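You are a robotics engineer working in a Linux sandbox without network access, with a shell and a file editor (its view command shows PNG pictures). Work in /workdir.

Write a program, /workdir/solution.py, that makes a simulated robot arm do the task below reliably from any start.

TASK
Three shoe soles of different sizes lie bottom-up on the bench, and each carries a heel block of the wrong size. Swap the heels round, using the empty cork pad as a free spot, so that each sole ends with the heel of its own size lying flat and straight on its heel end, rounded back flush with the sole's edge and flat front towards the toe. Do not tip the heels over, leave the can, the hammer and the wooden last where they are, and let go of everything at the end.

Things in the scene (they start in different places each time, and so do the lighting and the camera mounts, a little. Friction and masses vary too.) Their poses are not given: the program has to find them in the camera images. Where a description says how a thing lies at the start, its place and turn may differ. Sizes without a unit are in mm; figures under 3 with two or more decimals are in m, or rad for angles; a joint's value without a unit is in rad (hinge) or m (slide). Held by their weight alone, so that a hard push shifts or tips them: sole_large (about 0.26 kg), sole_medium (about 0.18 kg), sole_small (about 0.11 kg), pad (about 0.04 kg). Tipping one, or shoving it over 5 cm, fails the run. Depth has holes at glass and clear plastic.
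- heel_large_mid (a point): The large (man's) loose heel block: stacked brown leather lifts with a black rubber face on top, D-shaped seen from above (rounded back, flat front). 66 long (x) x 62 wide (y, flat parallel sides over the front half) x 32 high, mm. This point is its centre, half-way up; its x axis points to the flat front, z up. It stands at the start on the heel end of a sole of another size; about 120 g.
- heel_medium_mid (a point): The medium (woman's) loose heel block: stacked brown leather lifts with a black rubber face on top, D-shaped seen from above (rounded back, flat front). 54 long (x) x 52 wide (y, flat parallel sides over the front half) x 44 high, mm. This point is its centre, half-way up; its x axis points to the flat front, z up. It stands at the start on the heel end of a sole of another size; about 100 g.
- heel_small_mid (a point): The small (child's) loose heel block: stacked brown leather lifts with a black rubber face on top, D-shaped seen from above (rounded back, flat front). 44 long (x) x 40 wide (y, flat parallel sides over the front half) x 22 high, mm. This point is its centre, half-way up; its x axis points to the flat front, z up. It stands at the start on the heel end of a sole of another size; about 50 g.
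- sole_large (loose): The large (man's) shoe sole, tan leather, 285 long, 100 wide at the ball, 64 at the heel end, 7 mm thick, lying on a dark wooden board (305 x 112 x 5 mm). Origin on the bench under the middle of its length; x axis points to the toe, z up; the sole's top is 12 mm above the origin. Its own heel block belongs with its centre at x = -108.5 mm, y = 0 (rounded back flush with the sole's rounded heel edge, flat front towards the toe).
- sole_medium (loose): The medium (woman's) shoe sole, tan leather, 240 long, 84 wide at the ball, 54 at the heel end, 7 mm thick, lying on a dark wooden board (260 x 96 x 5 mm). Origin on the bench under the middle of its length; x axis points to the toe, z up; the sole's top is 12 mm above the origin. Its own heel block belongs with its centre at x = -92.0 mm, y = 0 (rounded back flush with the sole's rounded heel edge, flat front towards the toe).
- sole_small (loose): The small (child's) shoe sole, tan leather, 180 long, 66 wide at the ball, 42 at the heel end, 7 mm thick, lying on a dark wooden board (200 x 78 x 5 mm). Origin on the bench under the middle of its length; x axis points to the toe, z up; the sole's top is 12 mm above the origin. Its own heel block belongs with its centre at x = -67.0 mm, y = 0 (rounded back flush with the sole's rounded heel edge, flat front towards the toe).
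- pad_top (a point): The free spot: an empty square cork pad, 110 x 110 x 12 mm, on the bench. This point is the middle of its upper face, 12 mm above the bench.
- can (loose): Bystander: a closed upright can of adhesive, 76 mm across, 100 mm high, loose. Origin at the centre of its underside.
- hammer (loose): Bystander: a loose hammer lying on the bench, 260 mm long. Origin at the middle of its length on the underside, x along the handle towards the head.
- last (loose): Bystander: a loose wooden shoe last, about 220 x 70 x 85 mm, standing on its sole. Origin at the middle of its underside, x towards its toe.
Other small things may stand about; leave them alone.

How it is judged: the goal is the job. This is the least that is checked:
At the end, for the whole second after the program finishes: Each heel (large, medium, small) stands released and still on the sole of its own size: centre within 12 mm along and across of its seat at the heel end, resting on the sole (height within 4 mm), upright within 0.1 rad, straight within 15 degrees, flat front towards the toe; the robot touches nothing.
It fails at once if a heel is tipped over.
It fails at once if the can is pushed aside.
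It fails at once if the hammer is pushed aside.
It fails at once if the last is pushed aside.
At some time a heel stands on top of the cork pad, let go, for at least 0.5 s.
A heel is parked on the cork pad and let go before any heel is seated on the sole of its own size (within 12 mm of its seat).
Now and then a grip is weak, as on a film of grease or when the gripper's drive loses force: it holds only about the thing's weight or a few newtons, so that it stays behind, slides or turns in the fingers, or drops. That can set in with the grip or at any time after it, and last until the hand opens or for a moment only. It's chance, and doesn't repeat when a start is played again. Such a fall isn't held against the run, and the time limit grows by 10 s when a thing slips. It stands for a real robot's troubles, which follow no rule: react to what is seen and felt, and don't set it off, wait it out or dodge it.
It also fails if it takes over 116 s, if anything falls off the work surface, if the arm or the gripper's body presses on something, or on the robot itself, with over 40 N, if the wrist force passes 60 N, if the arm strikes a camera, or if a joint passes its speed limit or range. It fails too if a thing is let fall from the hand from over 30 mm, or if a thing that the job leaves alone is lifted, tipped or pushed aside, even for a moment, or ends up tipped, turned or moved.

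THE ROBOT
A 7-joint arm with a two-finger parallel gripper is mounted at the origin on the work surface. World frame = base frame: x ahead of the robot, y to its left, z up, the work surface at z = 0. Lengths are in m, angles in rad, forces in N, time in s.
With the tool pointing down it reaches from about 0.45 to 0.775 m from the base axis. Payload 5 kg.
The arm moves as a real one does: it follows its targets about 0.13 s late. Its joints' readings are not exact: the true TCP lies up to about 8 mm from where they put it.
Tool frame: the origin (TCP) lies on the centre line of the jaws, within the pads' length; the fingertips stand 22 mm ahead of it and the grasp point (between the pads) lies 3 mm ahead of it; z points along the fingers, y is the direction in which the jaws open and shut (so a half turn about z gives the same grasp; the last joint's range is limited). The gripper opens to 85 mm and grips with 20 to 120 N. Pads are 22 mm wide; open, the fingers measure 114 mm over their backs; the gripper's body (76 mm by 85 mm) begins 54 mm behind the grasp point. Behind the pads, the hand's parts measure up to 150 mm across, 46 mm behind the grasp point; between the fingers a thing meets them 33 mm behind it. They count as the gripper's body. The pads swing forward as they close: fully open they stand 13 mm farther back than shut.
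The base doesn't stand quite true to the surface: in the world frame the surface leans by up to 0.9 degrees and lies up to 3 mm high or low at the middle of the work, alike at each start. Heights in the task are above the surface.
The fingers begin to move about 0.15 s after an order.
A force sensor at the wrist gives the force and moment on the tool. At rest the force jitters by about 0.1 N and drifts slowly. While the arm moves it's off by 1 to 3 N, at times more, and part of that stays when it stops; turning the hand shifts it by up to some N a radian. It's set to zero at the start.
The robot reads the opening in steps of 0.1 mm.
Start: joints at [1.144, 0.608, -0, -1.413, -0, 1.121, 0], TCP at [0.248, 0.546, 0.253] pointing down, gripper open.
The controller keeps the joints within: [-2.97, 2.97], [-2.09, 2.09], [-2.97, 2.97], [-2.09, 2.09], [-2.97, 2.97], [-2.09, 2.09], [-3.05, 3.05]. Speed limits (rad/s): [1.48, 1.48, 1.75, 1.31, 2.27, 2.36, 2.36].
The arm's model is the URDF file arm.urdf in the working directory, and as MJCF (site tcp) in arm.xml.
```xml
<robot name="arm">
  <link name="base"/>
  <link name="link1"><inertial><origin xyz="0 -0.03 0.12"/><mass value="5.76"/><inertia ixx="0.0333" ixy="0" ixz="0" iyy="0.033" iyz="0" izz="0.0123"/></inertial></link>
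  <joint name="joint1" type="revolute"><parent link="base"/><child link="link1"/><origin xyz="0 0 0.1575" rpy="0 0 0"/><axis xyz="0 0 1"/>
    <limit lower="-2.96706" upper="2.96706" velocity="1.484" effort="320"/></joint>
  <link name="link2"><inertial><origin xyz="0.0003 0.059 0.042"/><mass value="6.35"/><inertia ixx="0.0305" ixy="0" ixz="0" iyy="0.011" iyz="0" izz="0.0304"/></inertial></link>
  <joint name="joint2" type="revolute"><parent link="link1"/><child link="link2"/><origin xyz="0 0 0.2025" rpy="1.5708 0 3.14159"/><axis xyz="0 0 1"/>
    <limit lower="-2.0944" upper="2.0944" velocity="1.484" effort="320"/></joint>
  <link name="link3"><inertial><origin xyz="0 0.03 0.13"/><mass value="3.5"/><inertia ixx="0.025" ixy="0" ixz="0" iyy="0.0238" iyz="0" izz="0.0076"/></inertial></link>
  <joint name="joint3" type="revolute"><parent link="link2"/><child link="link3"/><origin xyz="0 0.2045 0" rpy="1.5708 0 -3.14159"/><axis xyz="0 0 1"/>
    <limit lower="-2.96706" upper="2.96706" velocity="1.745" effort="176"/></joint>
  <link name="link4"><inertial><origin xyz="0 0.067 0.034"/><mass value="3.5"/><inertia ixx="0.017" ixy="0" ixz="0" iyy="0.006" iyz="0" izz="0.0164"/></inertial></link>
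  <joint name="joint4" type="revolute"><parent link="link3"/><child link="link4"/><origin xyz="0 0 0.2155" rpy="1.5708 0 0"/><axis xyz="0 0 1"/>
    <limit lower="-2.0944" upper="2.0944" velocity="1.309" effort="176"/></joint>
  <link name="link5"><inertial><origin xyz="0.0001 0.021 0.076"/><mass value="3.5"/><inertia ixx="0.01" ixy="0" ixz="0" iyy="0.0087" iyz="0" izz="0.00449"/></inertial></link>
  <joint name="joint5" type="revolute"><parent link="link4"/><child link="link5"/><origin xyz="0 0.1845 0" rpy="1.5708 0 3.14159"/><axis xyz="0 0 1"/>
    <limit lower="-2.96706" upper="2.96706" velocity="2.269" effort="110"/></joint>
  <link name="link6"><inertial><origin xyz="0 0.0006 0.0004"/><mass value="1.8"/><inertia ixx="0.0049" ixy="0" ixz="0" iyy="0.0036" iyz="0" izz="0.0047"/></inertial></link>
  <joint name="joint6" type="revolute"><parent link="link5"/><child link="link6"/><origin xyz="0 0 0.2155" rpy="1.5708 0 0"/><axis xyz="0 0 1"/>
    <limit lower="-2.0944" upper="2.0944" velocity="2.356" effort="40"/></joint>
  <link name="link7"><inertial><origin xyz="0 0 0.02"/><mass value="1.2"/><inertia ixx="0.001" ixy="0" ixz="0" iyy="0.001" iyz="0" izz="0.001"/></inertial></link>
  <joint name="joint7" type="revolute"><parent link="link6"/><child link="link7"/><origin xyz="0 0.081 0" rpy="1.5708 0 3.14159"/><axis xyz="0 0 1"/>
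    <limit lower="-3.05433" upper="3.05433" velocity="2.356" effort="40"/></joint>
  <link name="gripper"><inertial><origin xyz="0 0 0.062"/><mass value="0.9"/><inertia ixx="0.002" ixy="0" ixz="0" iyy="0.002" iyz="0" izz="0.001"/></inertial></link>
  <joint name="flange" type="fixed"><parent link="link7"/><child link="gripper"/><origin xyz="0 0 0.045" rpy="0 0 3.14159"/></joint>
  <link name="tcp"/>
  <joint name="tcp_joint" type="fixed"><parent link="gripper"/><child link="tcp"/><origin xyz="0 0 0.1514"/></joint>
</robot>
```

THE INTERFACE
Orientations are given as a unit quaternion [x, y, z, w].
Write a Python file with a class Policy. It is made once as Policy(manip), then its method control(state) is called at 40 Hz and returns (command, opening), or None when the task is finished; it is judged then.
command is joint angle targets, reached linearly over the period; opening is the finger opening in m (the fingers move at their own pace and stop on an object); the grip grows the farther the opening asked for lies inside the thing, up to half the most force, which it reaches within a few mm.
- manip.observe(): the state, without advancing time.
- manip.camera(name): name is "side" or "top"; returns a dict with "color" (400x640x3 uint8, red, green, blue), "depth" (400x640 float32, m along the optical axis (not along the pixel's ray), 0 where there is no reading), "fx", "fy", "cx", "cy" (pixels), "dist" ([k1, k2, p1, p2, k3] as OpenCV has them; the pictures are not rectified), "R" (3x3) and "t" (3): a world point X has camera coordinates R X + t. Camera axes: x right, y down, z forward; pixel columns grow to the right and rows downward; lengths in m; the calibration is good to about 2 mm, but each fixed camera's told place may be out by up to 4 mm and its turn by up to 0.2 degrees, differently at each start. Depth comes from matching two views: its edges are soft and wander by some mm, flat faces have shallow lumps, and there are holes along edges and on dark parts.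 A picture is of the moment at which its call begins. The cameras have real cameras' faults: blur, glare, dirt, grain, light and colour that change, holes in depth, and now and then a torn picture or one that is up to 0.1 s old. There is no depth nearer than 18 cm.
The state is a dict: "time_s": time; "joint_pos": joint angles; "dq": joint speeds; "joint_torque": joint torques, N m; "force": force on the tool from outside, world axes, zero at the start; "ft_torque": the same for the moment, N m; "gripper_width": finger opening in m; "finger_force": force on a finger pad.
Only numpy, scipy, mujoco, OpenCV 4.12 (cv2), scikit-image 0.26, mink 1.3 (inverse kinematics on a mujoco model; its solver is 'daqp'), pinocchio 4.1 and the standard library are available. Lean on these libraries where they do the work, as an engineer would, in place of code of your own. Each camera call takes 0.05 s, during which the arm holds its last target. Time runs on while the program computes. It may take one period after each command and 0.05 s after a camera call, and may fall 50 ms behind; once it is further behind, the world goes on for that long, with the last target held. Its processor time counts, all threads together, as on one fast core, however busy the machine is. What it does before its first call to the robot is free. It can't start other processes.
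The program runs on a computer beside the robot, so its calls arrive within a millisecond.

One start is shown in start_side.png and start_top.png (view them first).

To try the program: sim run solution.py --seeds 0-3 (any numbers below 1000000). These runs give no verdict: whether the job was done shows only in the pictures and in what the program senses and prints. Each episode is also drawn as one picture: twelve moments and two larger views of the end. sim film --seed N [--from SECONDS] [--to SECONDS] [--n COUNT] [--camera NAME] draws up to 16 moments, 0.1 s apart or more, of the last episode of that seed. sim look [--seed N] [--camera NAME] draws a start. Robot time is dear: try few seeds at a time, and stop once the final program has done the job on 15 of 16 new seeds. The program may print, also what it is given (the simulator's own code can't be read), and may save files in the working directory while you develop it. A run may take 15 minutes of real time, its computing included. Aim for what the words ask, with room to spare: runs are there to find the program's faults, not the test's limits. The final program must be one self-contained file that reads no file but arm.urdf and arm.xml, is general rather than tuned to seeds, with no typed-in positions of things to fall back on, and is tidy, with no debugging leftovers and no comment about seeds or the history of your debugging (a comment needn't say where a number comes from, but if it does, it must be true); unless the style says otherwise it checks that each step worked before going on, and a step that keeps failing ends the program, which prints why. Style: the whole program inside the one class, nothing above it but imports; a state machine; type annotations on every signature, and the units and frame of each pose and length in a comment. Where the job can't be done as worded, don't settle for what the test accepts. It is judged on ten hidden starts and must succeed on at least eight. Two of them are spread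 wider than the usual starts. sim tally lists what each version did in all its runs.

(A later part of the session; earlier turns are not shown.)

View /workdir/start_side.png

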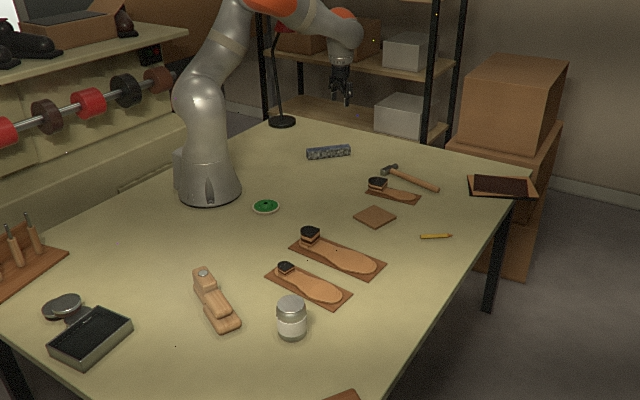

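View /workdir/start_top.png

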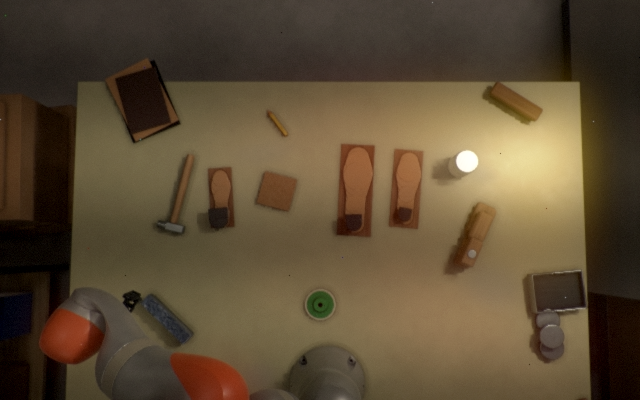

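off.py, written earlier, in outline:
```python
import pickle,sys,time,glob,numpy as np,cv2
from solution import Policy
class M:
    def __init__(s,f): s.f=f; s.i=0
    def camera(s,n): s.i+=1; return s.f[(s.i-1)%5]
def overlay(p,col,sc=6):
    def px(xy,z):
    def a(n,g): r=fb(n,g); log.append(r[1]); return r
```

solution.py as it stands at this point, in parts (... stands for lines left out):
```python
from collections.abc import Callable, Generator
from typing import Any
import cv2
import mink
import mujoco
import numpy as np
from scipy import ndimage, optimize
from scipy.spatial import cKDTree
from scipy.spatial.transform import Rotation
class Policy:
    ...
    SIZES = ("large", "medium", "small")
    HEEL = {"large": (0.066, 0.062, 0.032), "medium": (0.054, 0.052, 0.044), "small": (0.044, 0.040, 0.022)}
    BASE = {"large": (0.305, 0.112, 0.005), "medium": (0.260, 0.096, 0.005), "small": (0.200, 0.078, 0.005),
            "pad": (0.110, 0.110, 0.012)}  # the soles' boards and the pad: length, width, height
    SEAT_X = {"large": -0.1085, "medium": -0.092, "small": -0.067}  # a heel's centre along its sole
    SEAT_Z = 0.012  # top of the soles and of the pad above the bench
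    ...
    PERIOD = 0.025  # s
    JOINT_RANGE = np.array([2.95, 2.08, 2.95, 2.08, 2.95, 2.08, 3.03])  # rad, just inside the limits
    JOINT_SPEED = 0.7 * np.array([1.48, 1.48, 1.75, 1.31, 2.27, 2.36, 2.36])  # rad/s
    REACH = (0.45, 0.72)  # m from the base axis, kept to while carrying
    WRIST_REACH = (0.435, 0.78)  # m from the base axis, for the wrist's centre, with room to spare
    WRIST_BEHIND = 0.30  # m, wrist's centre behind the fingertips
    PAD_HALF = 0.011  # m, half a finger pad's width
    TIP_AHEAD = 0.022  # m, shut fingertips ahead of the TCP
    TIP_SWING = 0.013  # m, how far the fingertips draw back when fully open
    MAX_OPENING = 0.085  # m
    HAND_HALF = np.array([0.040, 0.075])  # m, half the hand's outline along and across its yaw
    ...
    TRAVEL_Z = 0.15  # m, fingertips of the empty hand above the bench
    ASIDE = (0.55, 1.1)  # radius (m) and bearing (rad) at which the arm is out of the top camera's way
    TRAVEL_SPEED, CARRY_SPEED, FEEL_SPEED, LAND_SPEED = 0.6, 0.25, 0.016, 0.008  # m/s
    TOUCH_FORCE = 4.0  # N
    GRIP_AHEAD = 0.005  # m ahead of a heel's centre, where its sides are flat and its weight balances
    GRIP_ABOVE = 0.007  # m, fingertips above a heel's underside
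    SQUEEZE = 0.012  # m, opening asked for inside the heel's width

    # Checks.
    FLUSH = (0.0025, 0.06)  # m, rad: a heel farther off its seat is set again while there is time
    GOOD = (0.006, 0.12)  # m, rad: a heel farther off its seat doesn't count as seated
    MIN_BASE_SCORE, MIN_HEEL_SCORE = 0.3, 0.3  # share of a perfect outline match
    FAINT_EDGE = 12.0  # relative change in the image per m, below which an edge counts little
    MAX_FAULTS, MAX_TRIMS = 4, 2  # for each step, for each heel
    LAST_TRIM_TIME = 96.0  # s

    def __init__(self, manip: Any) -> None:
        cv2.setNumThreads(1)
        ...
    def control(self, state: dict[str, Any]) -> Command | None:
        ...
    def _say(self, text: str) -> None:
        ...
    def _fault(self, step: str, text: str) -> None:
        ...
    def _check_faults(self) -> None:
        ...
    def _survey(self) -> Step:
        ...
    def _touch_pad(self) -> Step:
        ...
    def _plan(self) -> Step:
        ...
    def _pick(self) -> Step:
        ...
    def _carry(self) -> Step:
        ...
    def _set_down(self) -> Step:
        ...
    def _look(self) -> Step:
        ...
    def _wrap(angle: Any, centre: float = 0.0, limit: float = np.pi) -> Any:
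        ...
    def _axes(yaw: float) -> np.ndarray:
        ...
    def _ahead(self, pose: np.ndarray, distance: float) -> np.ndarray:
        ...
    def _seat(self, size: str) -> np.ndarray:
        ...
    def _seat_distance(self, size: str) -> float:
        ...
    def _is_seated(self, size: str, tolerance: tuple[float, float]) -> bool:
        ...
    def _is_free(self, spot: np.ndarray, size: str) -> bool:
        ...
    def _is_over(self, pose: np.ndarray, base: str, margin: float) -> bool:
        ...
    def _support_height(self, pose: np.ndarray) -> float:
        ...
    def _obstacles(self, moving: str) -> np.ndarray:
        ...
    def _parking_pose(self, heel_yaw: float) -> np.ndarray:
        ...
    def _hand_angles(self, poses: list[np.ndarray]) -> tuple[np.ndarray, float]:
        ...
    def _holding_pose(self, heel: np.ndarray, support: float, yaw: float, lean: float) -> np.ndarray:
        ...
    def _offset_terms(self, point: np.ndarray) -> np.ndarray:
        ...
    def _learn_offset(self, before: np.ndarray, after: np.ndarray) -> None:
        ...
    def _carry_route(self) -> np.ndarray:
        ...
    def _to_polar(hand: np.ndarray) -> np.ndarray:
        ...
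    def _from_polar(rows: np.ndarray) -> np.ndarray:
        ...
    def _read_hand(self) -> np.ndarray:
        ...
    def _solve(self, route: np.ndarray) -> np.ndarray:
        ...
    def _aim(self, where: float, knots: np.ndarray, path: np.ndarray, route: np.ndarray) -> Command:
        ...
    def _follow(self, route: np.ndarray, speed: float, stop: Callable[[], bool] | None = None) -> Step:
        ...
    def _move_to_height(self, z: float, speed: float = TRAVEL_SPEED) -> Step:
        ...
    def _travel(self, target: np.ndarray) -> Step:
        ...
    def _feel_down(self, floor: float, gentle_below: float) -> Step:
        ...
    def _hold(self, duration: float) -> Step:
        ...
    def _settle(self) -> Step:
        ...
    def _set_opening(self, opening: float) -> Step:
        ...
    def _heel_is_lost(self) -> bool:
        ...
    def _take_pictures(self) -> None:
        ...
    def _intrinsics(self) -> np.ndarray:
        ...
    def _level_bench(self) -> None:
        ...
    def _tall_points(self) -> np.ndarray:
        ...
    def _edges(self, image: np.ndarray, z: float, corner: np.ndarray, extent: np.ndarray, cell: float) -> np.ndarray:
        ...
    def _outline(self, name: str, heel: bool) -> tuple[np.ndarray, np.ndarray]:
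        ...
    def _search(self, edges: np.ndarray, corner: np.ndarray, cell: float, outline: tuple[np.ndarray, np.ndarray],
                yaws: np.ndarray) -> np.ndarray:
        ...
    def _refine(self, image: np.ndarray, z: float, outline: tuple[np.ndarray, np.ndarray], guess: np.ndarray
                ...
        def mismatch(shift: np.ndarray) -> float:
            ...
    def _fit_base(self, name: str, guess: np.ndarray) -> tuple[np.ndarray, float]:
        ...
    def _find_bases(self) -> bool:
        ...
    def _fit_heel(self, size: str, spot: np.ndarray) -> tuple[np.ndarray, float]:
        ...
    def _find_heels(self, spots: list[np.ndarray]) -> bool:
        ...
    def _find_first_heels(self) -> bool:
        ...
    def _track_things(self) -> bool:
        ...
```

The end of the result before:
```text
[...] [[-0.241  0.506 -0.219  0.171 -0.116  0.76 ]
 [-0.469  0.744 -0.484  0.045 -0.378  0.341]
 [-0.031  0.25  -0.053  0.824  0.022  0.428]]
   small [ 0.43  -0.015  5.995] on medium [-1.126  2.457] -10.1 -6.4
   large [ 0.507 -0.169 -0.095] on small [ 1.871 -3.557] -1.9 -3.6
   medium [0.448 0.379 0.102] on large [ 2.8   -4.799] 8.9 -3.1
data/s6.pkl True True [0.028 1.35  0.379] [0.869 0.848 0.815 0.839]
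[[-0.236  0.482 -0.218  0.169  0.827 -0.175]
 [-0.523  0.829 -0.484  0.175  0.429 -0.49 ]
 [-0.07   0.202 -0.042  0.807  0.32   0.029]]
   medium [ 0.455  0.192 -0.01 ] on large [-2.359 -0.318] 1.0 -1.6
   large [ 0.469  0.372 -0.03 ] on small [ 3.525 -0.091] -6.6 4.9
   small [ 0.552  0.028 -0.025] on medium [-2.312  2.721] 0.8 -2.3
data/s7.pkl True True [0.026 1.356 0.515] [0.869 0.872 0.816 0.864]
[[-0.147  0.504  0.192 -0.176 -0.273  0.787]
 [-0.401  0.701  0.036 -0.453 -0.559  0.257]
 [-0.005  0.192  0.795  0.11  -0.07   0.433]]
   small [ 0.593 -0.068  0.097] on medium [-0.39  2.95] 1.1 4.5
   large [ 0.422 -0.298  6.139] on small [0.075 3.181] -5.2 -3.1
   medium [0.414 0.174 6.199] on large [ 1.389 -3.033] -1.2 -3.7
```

```bash
cd /workdir; sed -i 's/MIN_HEEL_SCORE = 0.3, 0.3/MIN_HEEL_SCORE = 0.5, 0.5/; s/FLUSH = (0.0025, 0.06)/FLUSH = (0.0025, 0.08)/; s/GOOD = (0.006, 0.12)/GOOD = (0.006, 0.15)/' solution.py; cat solution.py devtail.py > dev.py; time sim run dev.py --seeds 0-2
```

```text
seed 0: ran (76.88 s, 2.48 s of it while the program computed)
  peaks (forces smoothed over 0.04 s; joint_speed as a share of its limit): {'wrist_N': 19.71, 'joint_speed': 0.7}
  printed:
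    tag 22409
    {'large': [[546.0, -188.0], -7], 'medium': [[593.0, -361.0], 3], 'small': [[530.0, 264.0], -7], 'pad': [[519.0, 17.0], 80]} {'medium': ['large'], 'small': ['medium'], 'large': ['small']}
    [ 10.0 s] carry small: the heel slipped from the fingers
    [ 12.3 s]   small miss [371.  -54.4] 92.3deg off [0. 0. 0. 0. 0. 0.] oz 9.8 lean 0 basemove 0.9 
    [ 24.5 s]   small miss [-5.7  0.8] 0.4deg off [0. 0. 0. 0. 0. 0.] oz 9.8 lean 0 basemove 0.7 land -0.8 w 38.6 ff 61 carryz 38
    [ 32.1 s] carry medium: the heel slipped from the fingers
    [ 34.6 s]   medium miss [-51.6 197.8] -11.1deg off [ 0.2 -0.1 -1.5  4.3 -0.3 -0.2] oz 9.8 lean 0 basemove 0.5 land -0.8 w 38.6 ff 61 carryz 38
    [ 48.0 s]   medium miss [ 0.4 -0. ] 1.7deg off [ 0.2 -0.1 -1.5  4.3 -0.3 -0.2] oz 9.8 lean 0 basemove 0.3 land 2.4 w 51.4 ff 63 carryz 60
    [ 63.1 s]   large miss [-1.8  0.2] -0.6deg off [ 0.3  0.6 -2.5  4.  -0.4 -0.8] oz 9.8 lean 0 basemove 0.2 land 0.9 w 61.3 ff 66 carryz 48
    [ 75.1 s]   small miss [-2.1 -1.3] -2.6deg off [ 0.4  2.8  0.7  4.6 -0.3  0.5] oz 9.8 lean 0 basemove 0.6 land 0.4 w 38.8 ff 60 carryz 38
    [ 75.6 s] done; mm off the seat: large 2.1, medium 0.6, small 2.3
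seed 1: ran (98.14 s, 2.94 s of it while the program computed)
  peaks (forces smoothed over 0.04 s; joint_speed as a share of its limit): {'wrist_N': 26.57, 'joint_speed': 0.7}
  printed:
    tag 235305
    {'large': [[464.0, -229.0], 6], 'medium': [[511.0, 161.0], -1], 'small': [[645.0, -47.0], 1], 'pad': [[470.0, 392.0], 28]} {'medium': ['large'], 'large': ['small'], 'small': ['medium']}
    [ 16.0 s]   small miss [13.5  6.1] 1.5deg off [0. 0. 0. 0. 0. 0.] oz 4.3 lean 0 basemove 0.2 land 1.4 w 38.5 ff 61 carryz 38
    [ 32.0 s]   medium miss [-3.   3.1] 0.9deg off [-6.8  1.1 -1.2  5.2 -0.6  2.3] oz 4.3 lean 2 basemove 0.4 land -0.8 w 51.4 ff 63 carryz 60
    [ 45.2 s]   large miss [0.3 2.9] 0.2deg off [-5.  -0.2 -6.5  8.5 -1.7 -1. ] oz 4.3 lean 2 basemove 0.8 land -0.3 w 61.1 ff 65 carryz 48
    [ 58.4 s]   small miss [3.6 1.3] -93.5deg off [-5.7 -0.9 -5.4  9.7 -2.6 -5.4] oz 4.3 lean 0 basemove 0.2 land 2.8 w 42.3 ff 61 carryz 38
    [ 70.7 s]   small miss [-0.3  1. ] 0.6deg off [-5.7 -0.9 -5.4  9.7 -2.6 -5.4] oz 4.3 lean 0 basemove 0.1 land 0.8 w 38.6 ff 61 carryz 38
    [ 84.3 s]   medium miss [-0.4  0.1] -0.5deg off [-6.6 -1.7 -4.8 10.3 -0.4 -5.8] oz 4.3 lean 0 basemove 0.7 land 0.4 w 51.4 ff 63 carryz 60
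    [ 96.5 s]   large miss [ 0.6 -0.1] 1.3deg off [-6.6 -1.7 -4.8 10.3 -0.5 -5.7] oz 4.3 lean 2 basemove 0.8 land 0.7 w 61.1 ff 65 carryz 48
    [ 96.8 s] done; mm off the seat: large 0.8, medium 0.3, small 0.7
seed 2: ran (69.07 s, 2.52 s of it while the program computed)
  peaks (forces smoothed over 0.04 s; joint_speed as a share of its limit): {'wrist_N': 20.01, 'joint_speed': 0.7}
  printed:
    tag 88226
    {'large': [[595.0, -59.0], -6], 'medium': [[656.0, 76.0], -6], 'small': [[635.0, 286.0], -5], 'pad': [[596.0, -234.0], 4]} {'small': ['medium'], 'medium': ['large'], 'large': ['small']}
    [ 18.0 s]   small miss [-5.1  2.4] 0.9deg off [0. 0. 0. 0. 0. 0.] oz 5.8 lean 0 basemove 0.4 land -7.0 w 39.9 ff 4 carryz 38
    [ 32.2 s]   medium miss [-0.9  0.5] -2.6deg off [ 2.9 -0.   0.1  1.9  0.  -0.6] oz 5.8 lean 0 basemove 0.2 land 1.0 w 51.4 ff 63 carryz 60
    [ 38.0 s] carry large: the heel slipped from the fingers
    [ 40.4 s]   large miss [ 45.3 344.3] 0.4deg off [ 2.4 -1.7 -2.6  2.5 -0.  -1. ] oz 5.8 lean 0 basemove 0.3 land 1.0 w 51.4 ff 63 carryz 60
    [ 54.0 s]   large miss [-1.4 -0.8] 1.1deg off [ 2.4 -1.7 -2.6  2.5 -0.  -1. ] oz 5.8 lean 0 basemove 0.4 land -0.7 w 61.1 ff 66 carryz 48
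    [ 67.1 s]   small miss [-0.7 -1. ] -1.7deg off [ 3.  -1.9  0.8  2.   0.6  0.7] oz 5.8 lean 0 basemove 0.4 land 0.8 w 38.6 ff 60 carryz 38
    [ 67.8 s] done; mm off the seat: large 1.0, medium 1.3, small 1.3
seed 0 drawn, picture: /workdir/pics/film_13_0.png
seed 1 drawn, picture: /workdir/pics/film_13_1.png
seed 2 drawn, picture: /workdir/pics/film_13_2.png
3 run

real	2m2.988s
user	0m0.042s
sys	0m0.004s
```

View /workdir/pics/film_13_1.png

```bash
cd /workdir; cat > vr.py <<'E'
import sys,glob,pickle,numpy as np,cv2
from off import *
rows=[]
for tag in sys.argv[1:]:
  for i,f in enumerate(sorted(glob.glob(f'data/r_{tag}_*.pkl'),key=lambda f:int(f.split('_')[-1][:-4]))):
    d=pickle.load(open(f,'rb'))
    if i==0: p=Policy(M(d['top'])); p._take_pictures(); p._level_bench()
    p.heels=d['heels'];p.bases=d['bases']
    rows.append(overlay(p,d['top'][0]['color']))
if len(rows)%2: rows.append(rows[0]*0)
cv2.imwrite('t.png',np.vstack([np.hstack(rows[i:i+2]) for i in range(0,len(rows),2)]))
E
python vr.py 235305; python -c "
import numpy as np
np.set_printoptions(precision=1,suppress=True,linewidth=200,threshold=100000)
for tag,t0,t1 in (('88226',8,16),('235305',47,56),('22409',8.5,10.2)):
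  a=np.load(f'data/log_{tag}.npy');a[:,[1,2,3,9,11]]*=1000
  print(a[(a[:,0]>t0)&(a[:,0]<t1)][::7])"
```

View /workdir/t.png

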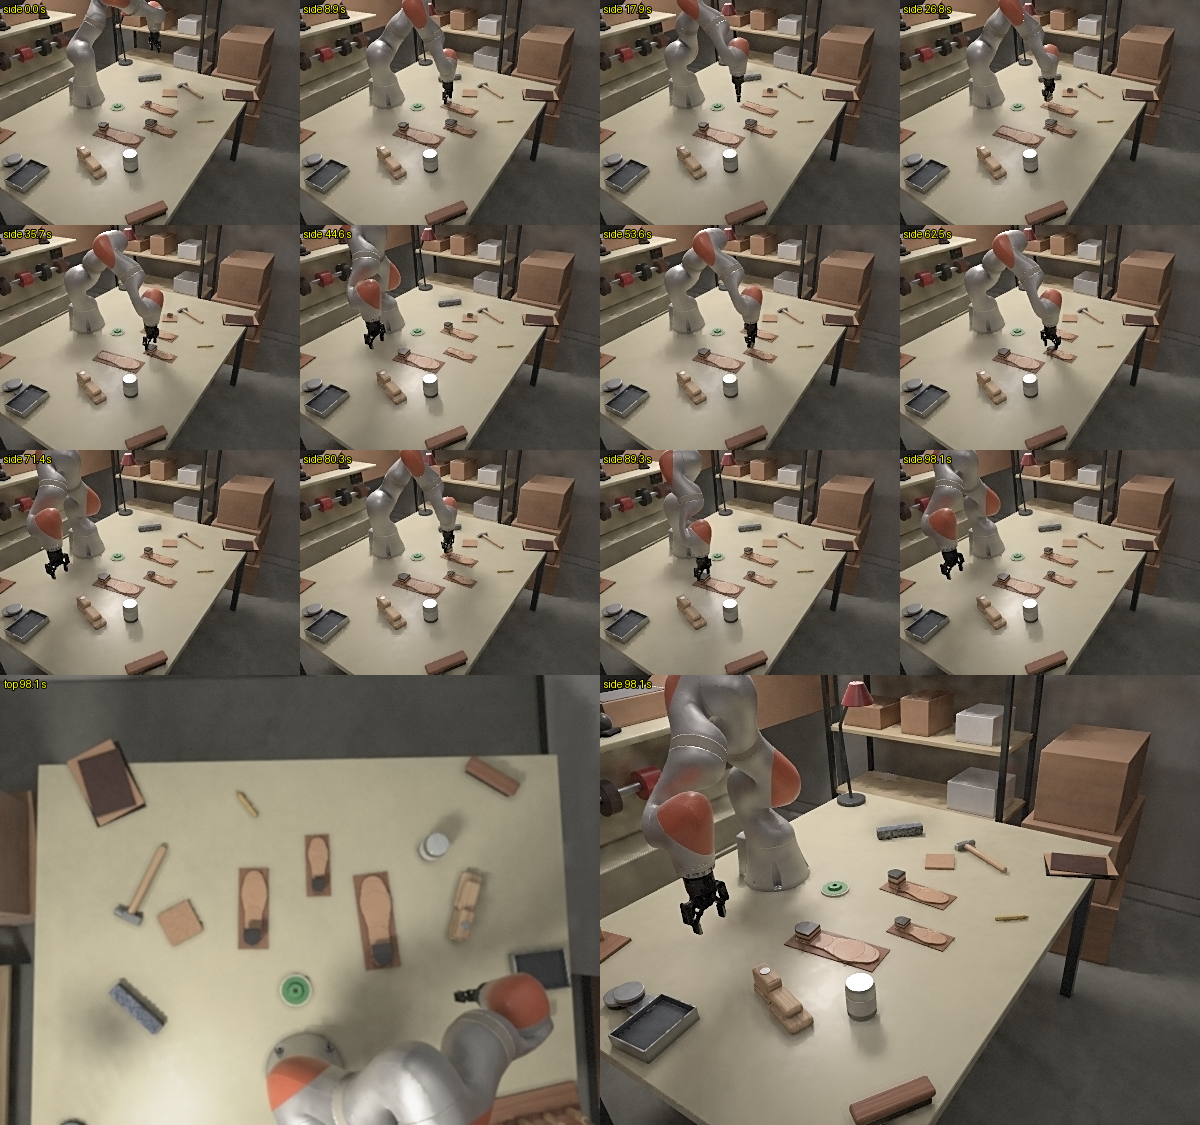

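```text
[[   8.   568.6   85.2   40.3   -0.2    0.    -0.2   -0.3    0.2   85.1    0.    85. ]
 [   8.2  568.6   85.2   37.5   -0.2    0.    -0.2   -0.2    0.3   85.1    0.    85. ]
 [   8.4  568.6   85.2   34.7   -0.2    0.    -0.5   -0.1   -0.1   85.1    0.    85. ]
 [   8.6  568.6   85.2   31.9   -0.2    0.    -0.1   -0.2   -0.2   85.1    0.    85. ]
 [   8.7  568.6   85.2   29.1   -0.2    0.     0.1   -0.3   -0.4   85.1    0.    85. ]
 [   8.9  568.6   85.2   26.3   -0.2    0.    -0.    -0.1   -0.1   85.1    0.    85. ]
 [   9.1  568.6   85.2   23.5   -0.2    0.    -0.5   -0.2    0.2   85.1    0.    85. ]
 [   9.2  568.6   85.2   23.5   -0.2    0.    -0.2   -0.3   -0.3   85.1    0.    83. ]
 [   9.4  568.6   85.2   23.5   -0.2    0.    -0.4   -0.3   -0.1   83.5    0.    69.3]
 [   9.6  568.6   85.2   23.5   -0.2    0.    -0.3   -0.4   -0.1   69.9    0.    55.5]
 [   9.8  568.6   85.2   23.5   -0.2    0.    -0.2   -0.3   -0.1   56.1    0.    41.8]
 [   9.9  568.6   85.2   23.5   -0.2    0.    -0.3   -0.2   -0.1   42.3    0.    28. ]
 [  10.1  568.6   85.2   23.5   -0.2    0.    -2.2   -0.7   11.1   38.6   59.2   28. ]
 [  10.3  568.6   85.2   30.2   -0.2    0.    -0.2   -0.4   -1.7   39.8   10.6   28. ]
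 [  10.5  568.6   85.2   43.8   -0.2    0.    -0.6   -0.4   -0.8   39.8    7.3   28. ]
 [  10.7  568.6   85.2   43.8   -0.2    0.    -0.    -0.1   -0.3   39.8    7.3   28. ]
 [  10.8  571.    78.9   43.8   -0.2    0.    -0.5    0.5   -0.7   39.8    7.3   28. ]
 [  11.   579.9   52.3   43.8   -0.4    0.    -0.7    1.3   -0.8   39.8    7.3   28. ]
 [  11.2  591.1   10.4   43.8   -0.6    0.    -0.7    0.9   -0.6   39.8    7.3   28. ]
 [  11.3  599.3  -32.5   43.8   -0.8    0.    -1.    -0.3   -1.2   39.8    7.3   28. ]
 [  11.5  604.2  -76.    43.8   -1.     0.    -0.1   -0.1   -1.5   39.8    7.3   28. ]
 [  11.7  605.9 -119.7   43.8   -1.2    0.    -0.2    0.6   -0.7   39.8    7.3   28. ]
 [  11.9  604.5 -163.4   43.8   -1.4    0.     0.3   -0.3   -0.4   39.8    7.3   28. ]
 [  12.1  600.  -206.5   43.8   -1.6    0.    -0.2   -0.1   -0.4   39.8    7.3   28. ]
 [  12.2  595.6 -233.9   43.8   -1.8    0.     0.7   -2.    -0.6   39.8    7.3   28. ]
 [  12.4  594.7 -238.4   43.8   -1.8    0.    -0.8   -1.2   -0.2   39.8    7.3   28. ]
 [  12.6  594.7 -238.4   43.8   -1.8    0.    -0.3   -0.    -0.7   39.8    7.3   28. ]
 [  12.8  594.7 -238.4   43.4   -1.8    0.    -0.4    0.1   -0.7   39.8    7.3   28. ]
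 [  12.9  594.7 -238.4   40.6   -1.8    0.    -0.6    0.1   -0.4   39.8    7.3   28. ]
 [  13.1  594.7 -238.4   37.8   -1.8    0.    -0.3    0.3   -0.3   39.8    7.3   28. ]
 [  13.3  594.7 -238.4   35.    -1.8    0.    -0.4    0.5   -0.3   39.8    7.3   28. ]
 [  13.4  594.7 -238.4   32.2   -1.8    0.    -0.8   -0.1   -0.5   39.8    7.3   28. ]
 [  13.6  594.7 -238.4   29.4   -1.8    0.    -0.4   -0.1   -0.4   39.8    7.3   28. ]
 [  13.8  594.7 -238.4   27.    -1.8    0.    -0.4   -0.    -0.7   39.8    7.3   28. ]
 [  14.   594.7 -238.4   25.6   -1.8    0.    -0.4    0.1   -0.8   39.8    7.3   28. ]
 [  14.2  594.7 -238.4   24.2   -1.8    0.    -0.3    0.2   -0.6   39.8    7.3   28. ]
 [  14.3  594.7 -238.4   22.8   -1.8    0.    -0.4    0.5   -0.2   39.8    7.4   28. ]
 [  14.5  594.7 -238.4   21.4   -1.8    0.    -0.9   -0.     0.7   39.9    7.3   28. ]
 [  14.7  594.7 -238.4   20.    -1.8    0.    -0.7    0.5    0.6   39.9    7.3   28. ]
 [  14.8  594.7 -238.4   18.6   -1.8    0.    -0.8    0.2    0.6   39.9    7.3   28. ]
 [  15.   594.7 -238.4   17.2   -1.8    0.    -1.     0.2    0.7   39.9    7.3   28. ]
 [  15.2  594.7 -238.4   15.8   -1.8    0.    -0.8    0.5    0.7   39.9    7.3   28. ]
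 [  15.4  594.7 -238.4   16.5   -1.8    0.    -0.9    0.5    4.7   39.9    6.2   28. ]
 [  15.6  594.7 -238.4   16.5   -1.8    0.    -0.3    0.3    0.    39.9    4.7   39.3]
 [  15.7  594.7 -238.4   16.5   -1.8    0.    -0.4    0.1   -0.3   39.3   40.4   52.5]
 [  15.9  594.7 -238.4   16.5   -1.8    0.    -0.4    0.4    0.    52.     0.    60. ]]
[[ 47.  587.4  87.6 150.    2.4   0.    0.1   1.1   1.2  70.    0.   70. ]
 [ 47.2 569.2 190.9 150.    2.7   0.    0.3   1.1   0.3  70.    0.   70. ]
 [ 47.4 532.7 289.2 150.    3.    0.    1.7   0.4   1.3  70.    0.   70. ]
 [ 47.5 488.1 367.9 150.    3.3   0.    2.    3.4   0.3  70.    0.   70. ]
 [ 47.7 468.  397.2 150.    3.4   0.   -2.3   5.2   0.4  70.    0.   70. ]
 [ 47.9 468.  397.2 120.    3.4   0.   -0.9   2.4   3.   70.    0.   70. ]
 [ 48.1 468.  397.2  57.7   3.4   0.    0.6   0.2   1.5  70.    0.   70. ]
 [ 48.2 468.  397.2  44.    3.4   0.   -0.7   1.   -3.2  70.    0.   70. ]
 [ 48.4 468.  397.2  44.    3.4   0.   -0.4   1.3  -0.5  70.    0.   70. ]
 [ 48.6 468.  397.2  44.    3.4   0.   -0.2   1.2   0.2  70.    0.   70. ]
 [ 48.8 468.  397.2  41.2   3.4   0.   -0.    1.4   0.2  70.    0.   70. ]
 [ 49.  468.  397.2  38.4   3.4   0.   -0.3   1.2   0.3  70.    0.   70. ]
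 [ 49.1 468.  397.2  35.6   3.4   0.   -0.    1.1   0.4  70.    0.   70. ]
 [ 49.3 468.  397.2  32.8   3.4   0.   -0.1   1.1   0.3  70.    0.   70. ]
 [ 49.5 468.  397.2  30.    3.4   0.    0.    1.3   0.1  70.    0.   70. ]
 [ 49.6 468.  397.2  27.2   3.4   0.   -0.5   1.3   0.1  70.    0.   70. ]
 [ 49.8 468.  397.2  24.4   3.4   0.   -0.    1.1   0.3  70.    0.   70. ]
 [ 50.  468.  397.2  22.    3.4   0.   -0.1   1.5   0.3  70.    0.   70. ]
 [ 50.2 468.  397.2  22.    3.4   0.   -0.3   1.2   0.2  70.    0.   66.2]
 [ 50.4 468.  397.2  22.    3.4   0.   -0.2   1.1   0.2  66.7   0.   52.8]
 [ 50.5 468.  397.2  22.    3.4   0.   -0.3   1.3   0.4  53.4   0.   39.5]
 [ 50.7 468.  397.2  22.    3.4   0.   -3.   -1.   13.9  42.3  58.6  28. ]
 [ 50.9 468.  397.2  22.    3.4   0.   -3.   -0.9  13.6  42.3  58.6  28. ]
 [ 51.  468.  397.2  31.3   3.4   0.   -0.4   1.3  -1.5  42.3  60.5  28. ]
 [ 51.2 468.  397.2  42.3   3.4   0.   -0.2   1.3  -0.1  42.3  60.5  28. ]
 [ 51.4 468.  397.2  42.3   3.4   0.   -0.1   1.3  -0.   42.3  60.5  28. ]
 [ 51.6 466.1 388.4  42.3   3.3   0.   -0.1   2.1  -0.3  42.3  60.5  28. ]
 [ 51.8 475.7 358.8  42.3   3.1   0.   -0.8   3.2  -0.1  42.3  60.5  28. ]
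 [ 51.9 493.3 318.7  42.3   2.8   0.   -0.7   1.3  -0.3  42.3  60.4  28. ]
 [ 52.1 510.4 278.5  42.3   2.5   0.   -0.1   0.3  -1.1  42.3  60.4  28. ]
 [ 52.3 525.9 237.6  42.3   2.2   0.   -0.    1.2  -1.3  42.3  60.4  28. ]
 [ 52.5 539.3 195.9  42.3   1.9   0.   -0.1   1.1   0.   42.3  60.4  28. ]
 [ 52.6 550.5 153.6  42.3   1.6   0.   -0.5  -1.3  -0.6  42.3  60.4  28. ]
 [ 52.8 559.4 110.8  42.3   1.2   0.    0.6   0.4  -0.   42.3  60.4  28. ]
 [ 53.  566.1  67.6  42.3   0.9   0.    0.9   0.8  -0.1  42.3  60.4  28. ]
 [ 53.1 571.   24.1  42.3   0.6   0.    0.1   0.9  -0.3  42.3  60.4  28. ]
 [ 53.3 575.4 -19.4  42.3   0.3   0.   -0.9  -0.9   0.1  42.3  60.4  28. ]
 [ 53.5 582.2 -51.2  42.3   0.    0.   -1.2  -0.7  -0.9  42.3  60.4  28. ]
 [ 53.7 588.2 -56.8  42.3   0.    0.    0.2  -1.8   0.   42.3  60.4  28. ]
 [ 53.9 588.2 -56.8  42.3   0.    0.   -0.5  -0.3  -0.8  42.3  60.4  28. ]
 [ 54.  588.2 -56.8  42.3   0.    0.   -0.8  -0.2  -0.4  42.3  60.4  28. ]
 [ 54.2 588.2 -56.8  39.9   0.    0.   -0.9   0.2  -0.6  42.3  60.5  28. ]
 [ 54.4 588.2 -56.8  37.1   0.    0.   -0.8   0.   -0.4  42.3  60.5  28. ]
 [ 54.5 588.2 -56.8  34.3   0.    0.   -0.9  -0.3  -0.4  42.3  60.5  28. ]
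 [ 54.7 588.2 -56.8  31.5   0.    0.   -0.5  -0.1  -0.4  42.3  60.5  28. ]
 [ 54.9 588.2 -56.8  28.7   0.    0.   -0.8  -0.   -0.5  42.3  60.5  28. ]
 [ 55.1 588.2 -56.8  25.9   0.    0.   -1.1   0.3  -0.4  42.3  60.5  28. ]
 [ 55.2 588.2 -56.8  24.5   0.    0.   -1.    0.2  -0.6  42.3  60.5  28. ]
 [ 55.4 588.2 -56.8  24.8   0.    0.   -3.    0.7  12.4  42.3  62.1  28. ]
 [ 55.6 588.2 -56.8  24.8   0.    0.   -0.1   0.    1.   42.3  60.6  35.5]
 [ 55.8 588.2 -56.8  24.8   0.    0.   -0.2   0.3   0.8  42.3  60.5  48.7]
 [ 56.  588.2 -56.8  24.8   0.    0.   -0.5  -0.1   0.3  48.1   0.   60. ]]
[[   8.5  509.2 -362.1   27.5    0.1    0.     0.6   -0.6   -0.3   85.1    0.    85. ]
 [   8.7  509.2 -362.1   27.5    0.1    0.     0.7   -0.6    0.1   85.1    0.    71.2]
 [   8.9  509.2 -362.1   27.5    0.1    0.     0.7   -0.6   -0.2   71.7    0.    57.5]
 [   9.   509.2 -362.1   27.5    0.1    0.     0.8   -0.5    0.    58.1    0.    43.7]
 [   9.2  509.2 -362.1   27.5    0.1    0.     0.6   -0.9    0.2   44.3    0.    30. ]
 [   9.4  509.2 -362.1   27.5    0.1    0.    -0.8    0.5    9.4   38.8   59.5   28. ]
 [   9.6  509.2 -362.1   31.9    0.1    0.     1.    -0.8   -0.8   39.8   10.1   28. ]
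 [   9.7  509.2 -362.1   47.5    0.1    0.     0.5   -0.5   -0.5   39.9    1.6   28. ]
 [   9.9  509.2 -362.1   47.8    0.1    0.     0.7   -0.5    0.5   30.5    0.    28. ]
 [  10.1  509.2 -362.1   47.8    0.1    0.     0.6   -0.7    0.2   28.     0.    35.5]]
```

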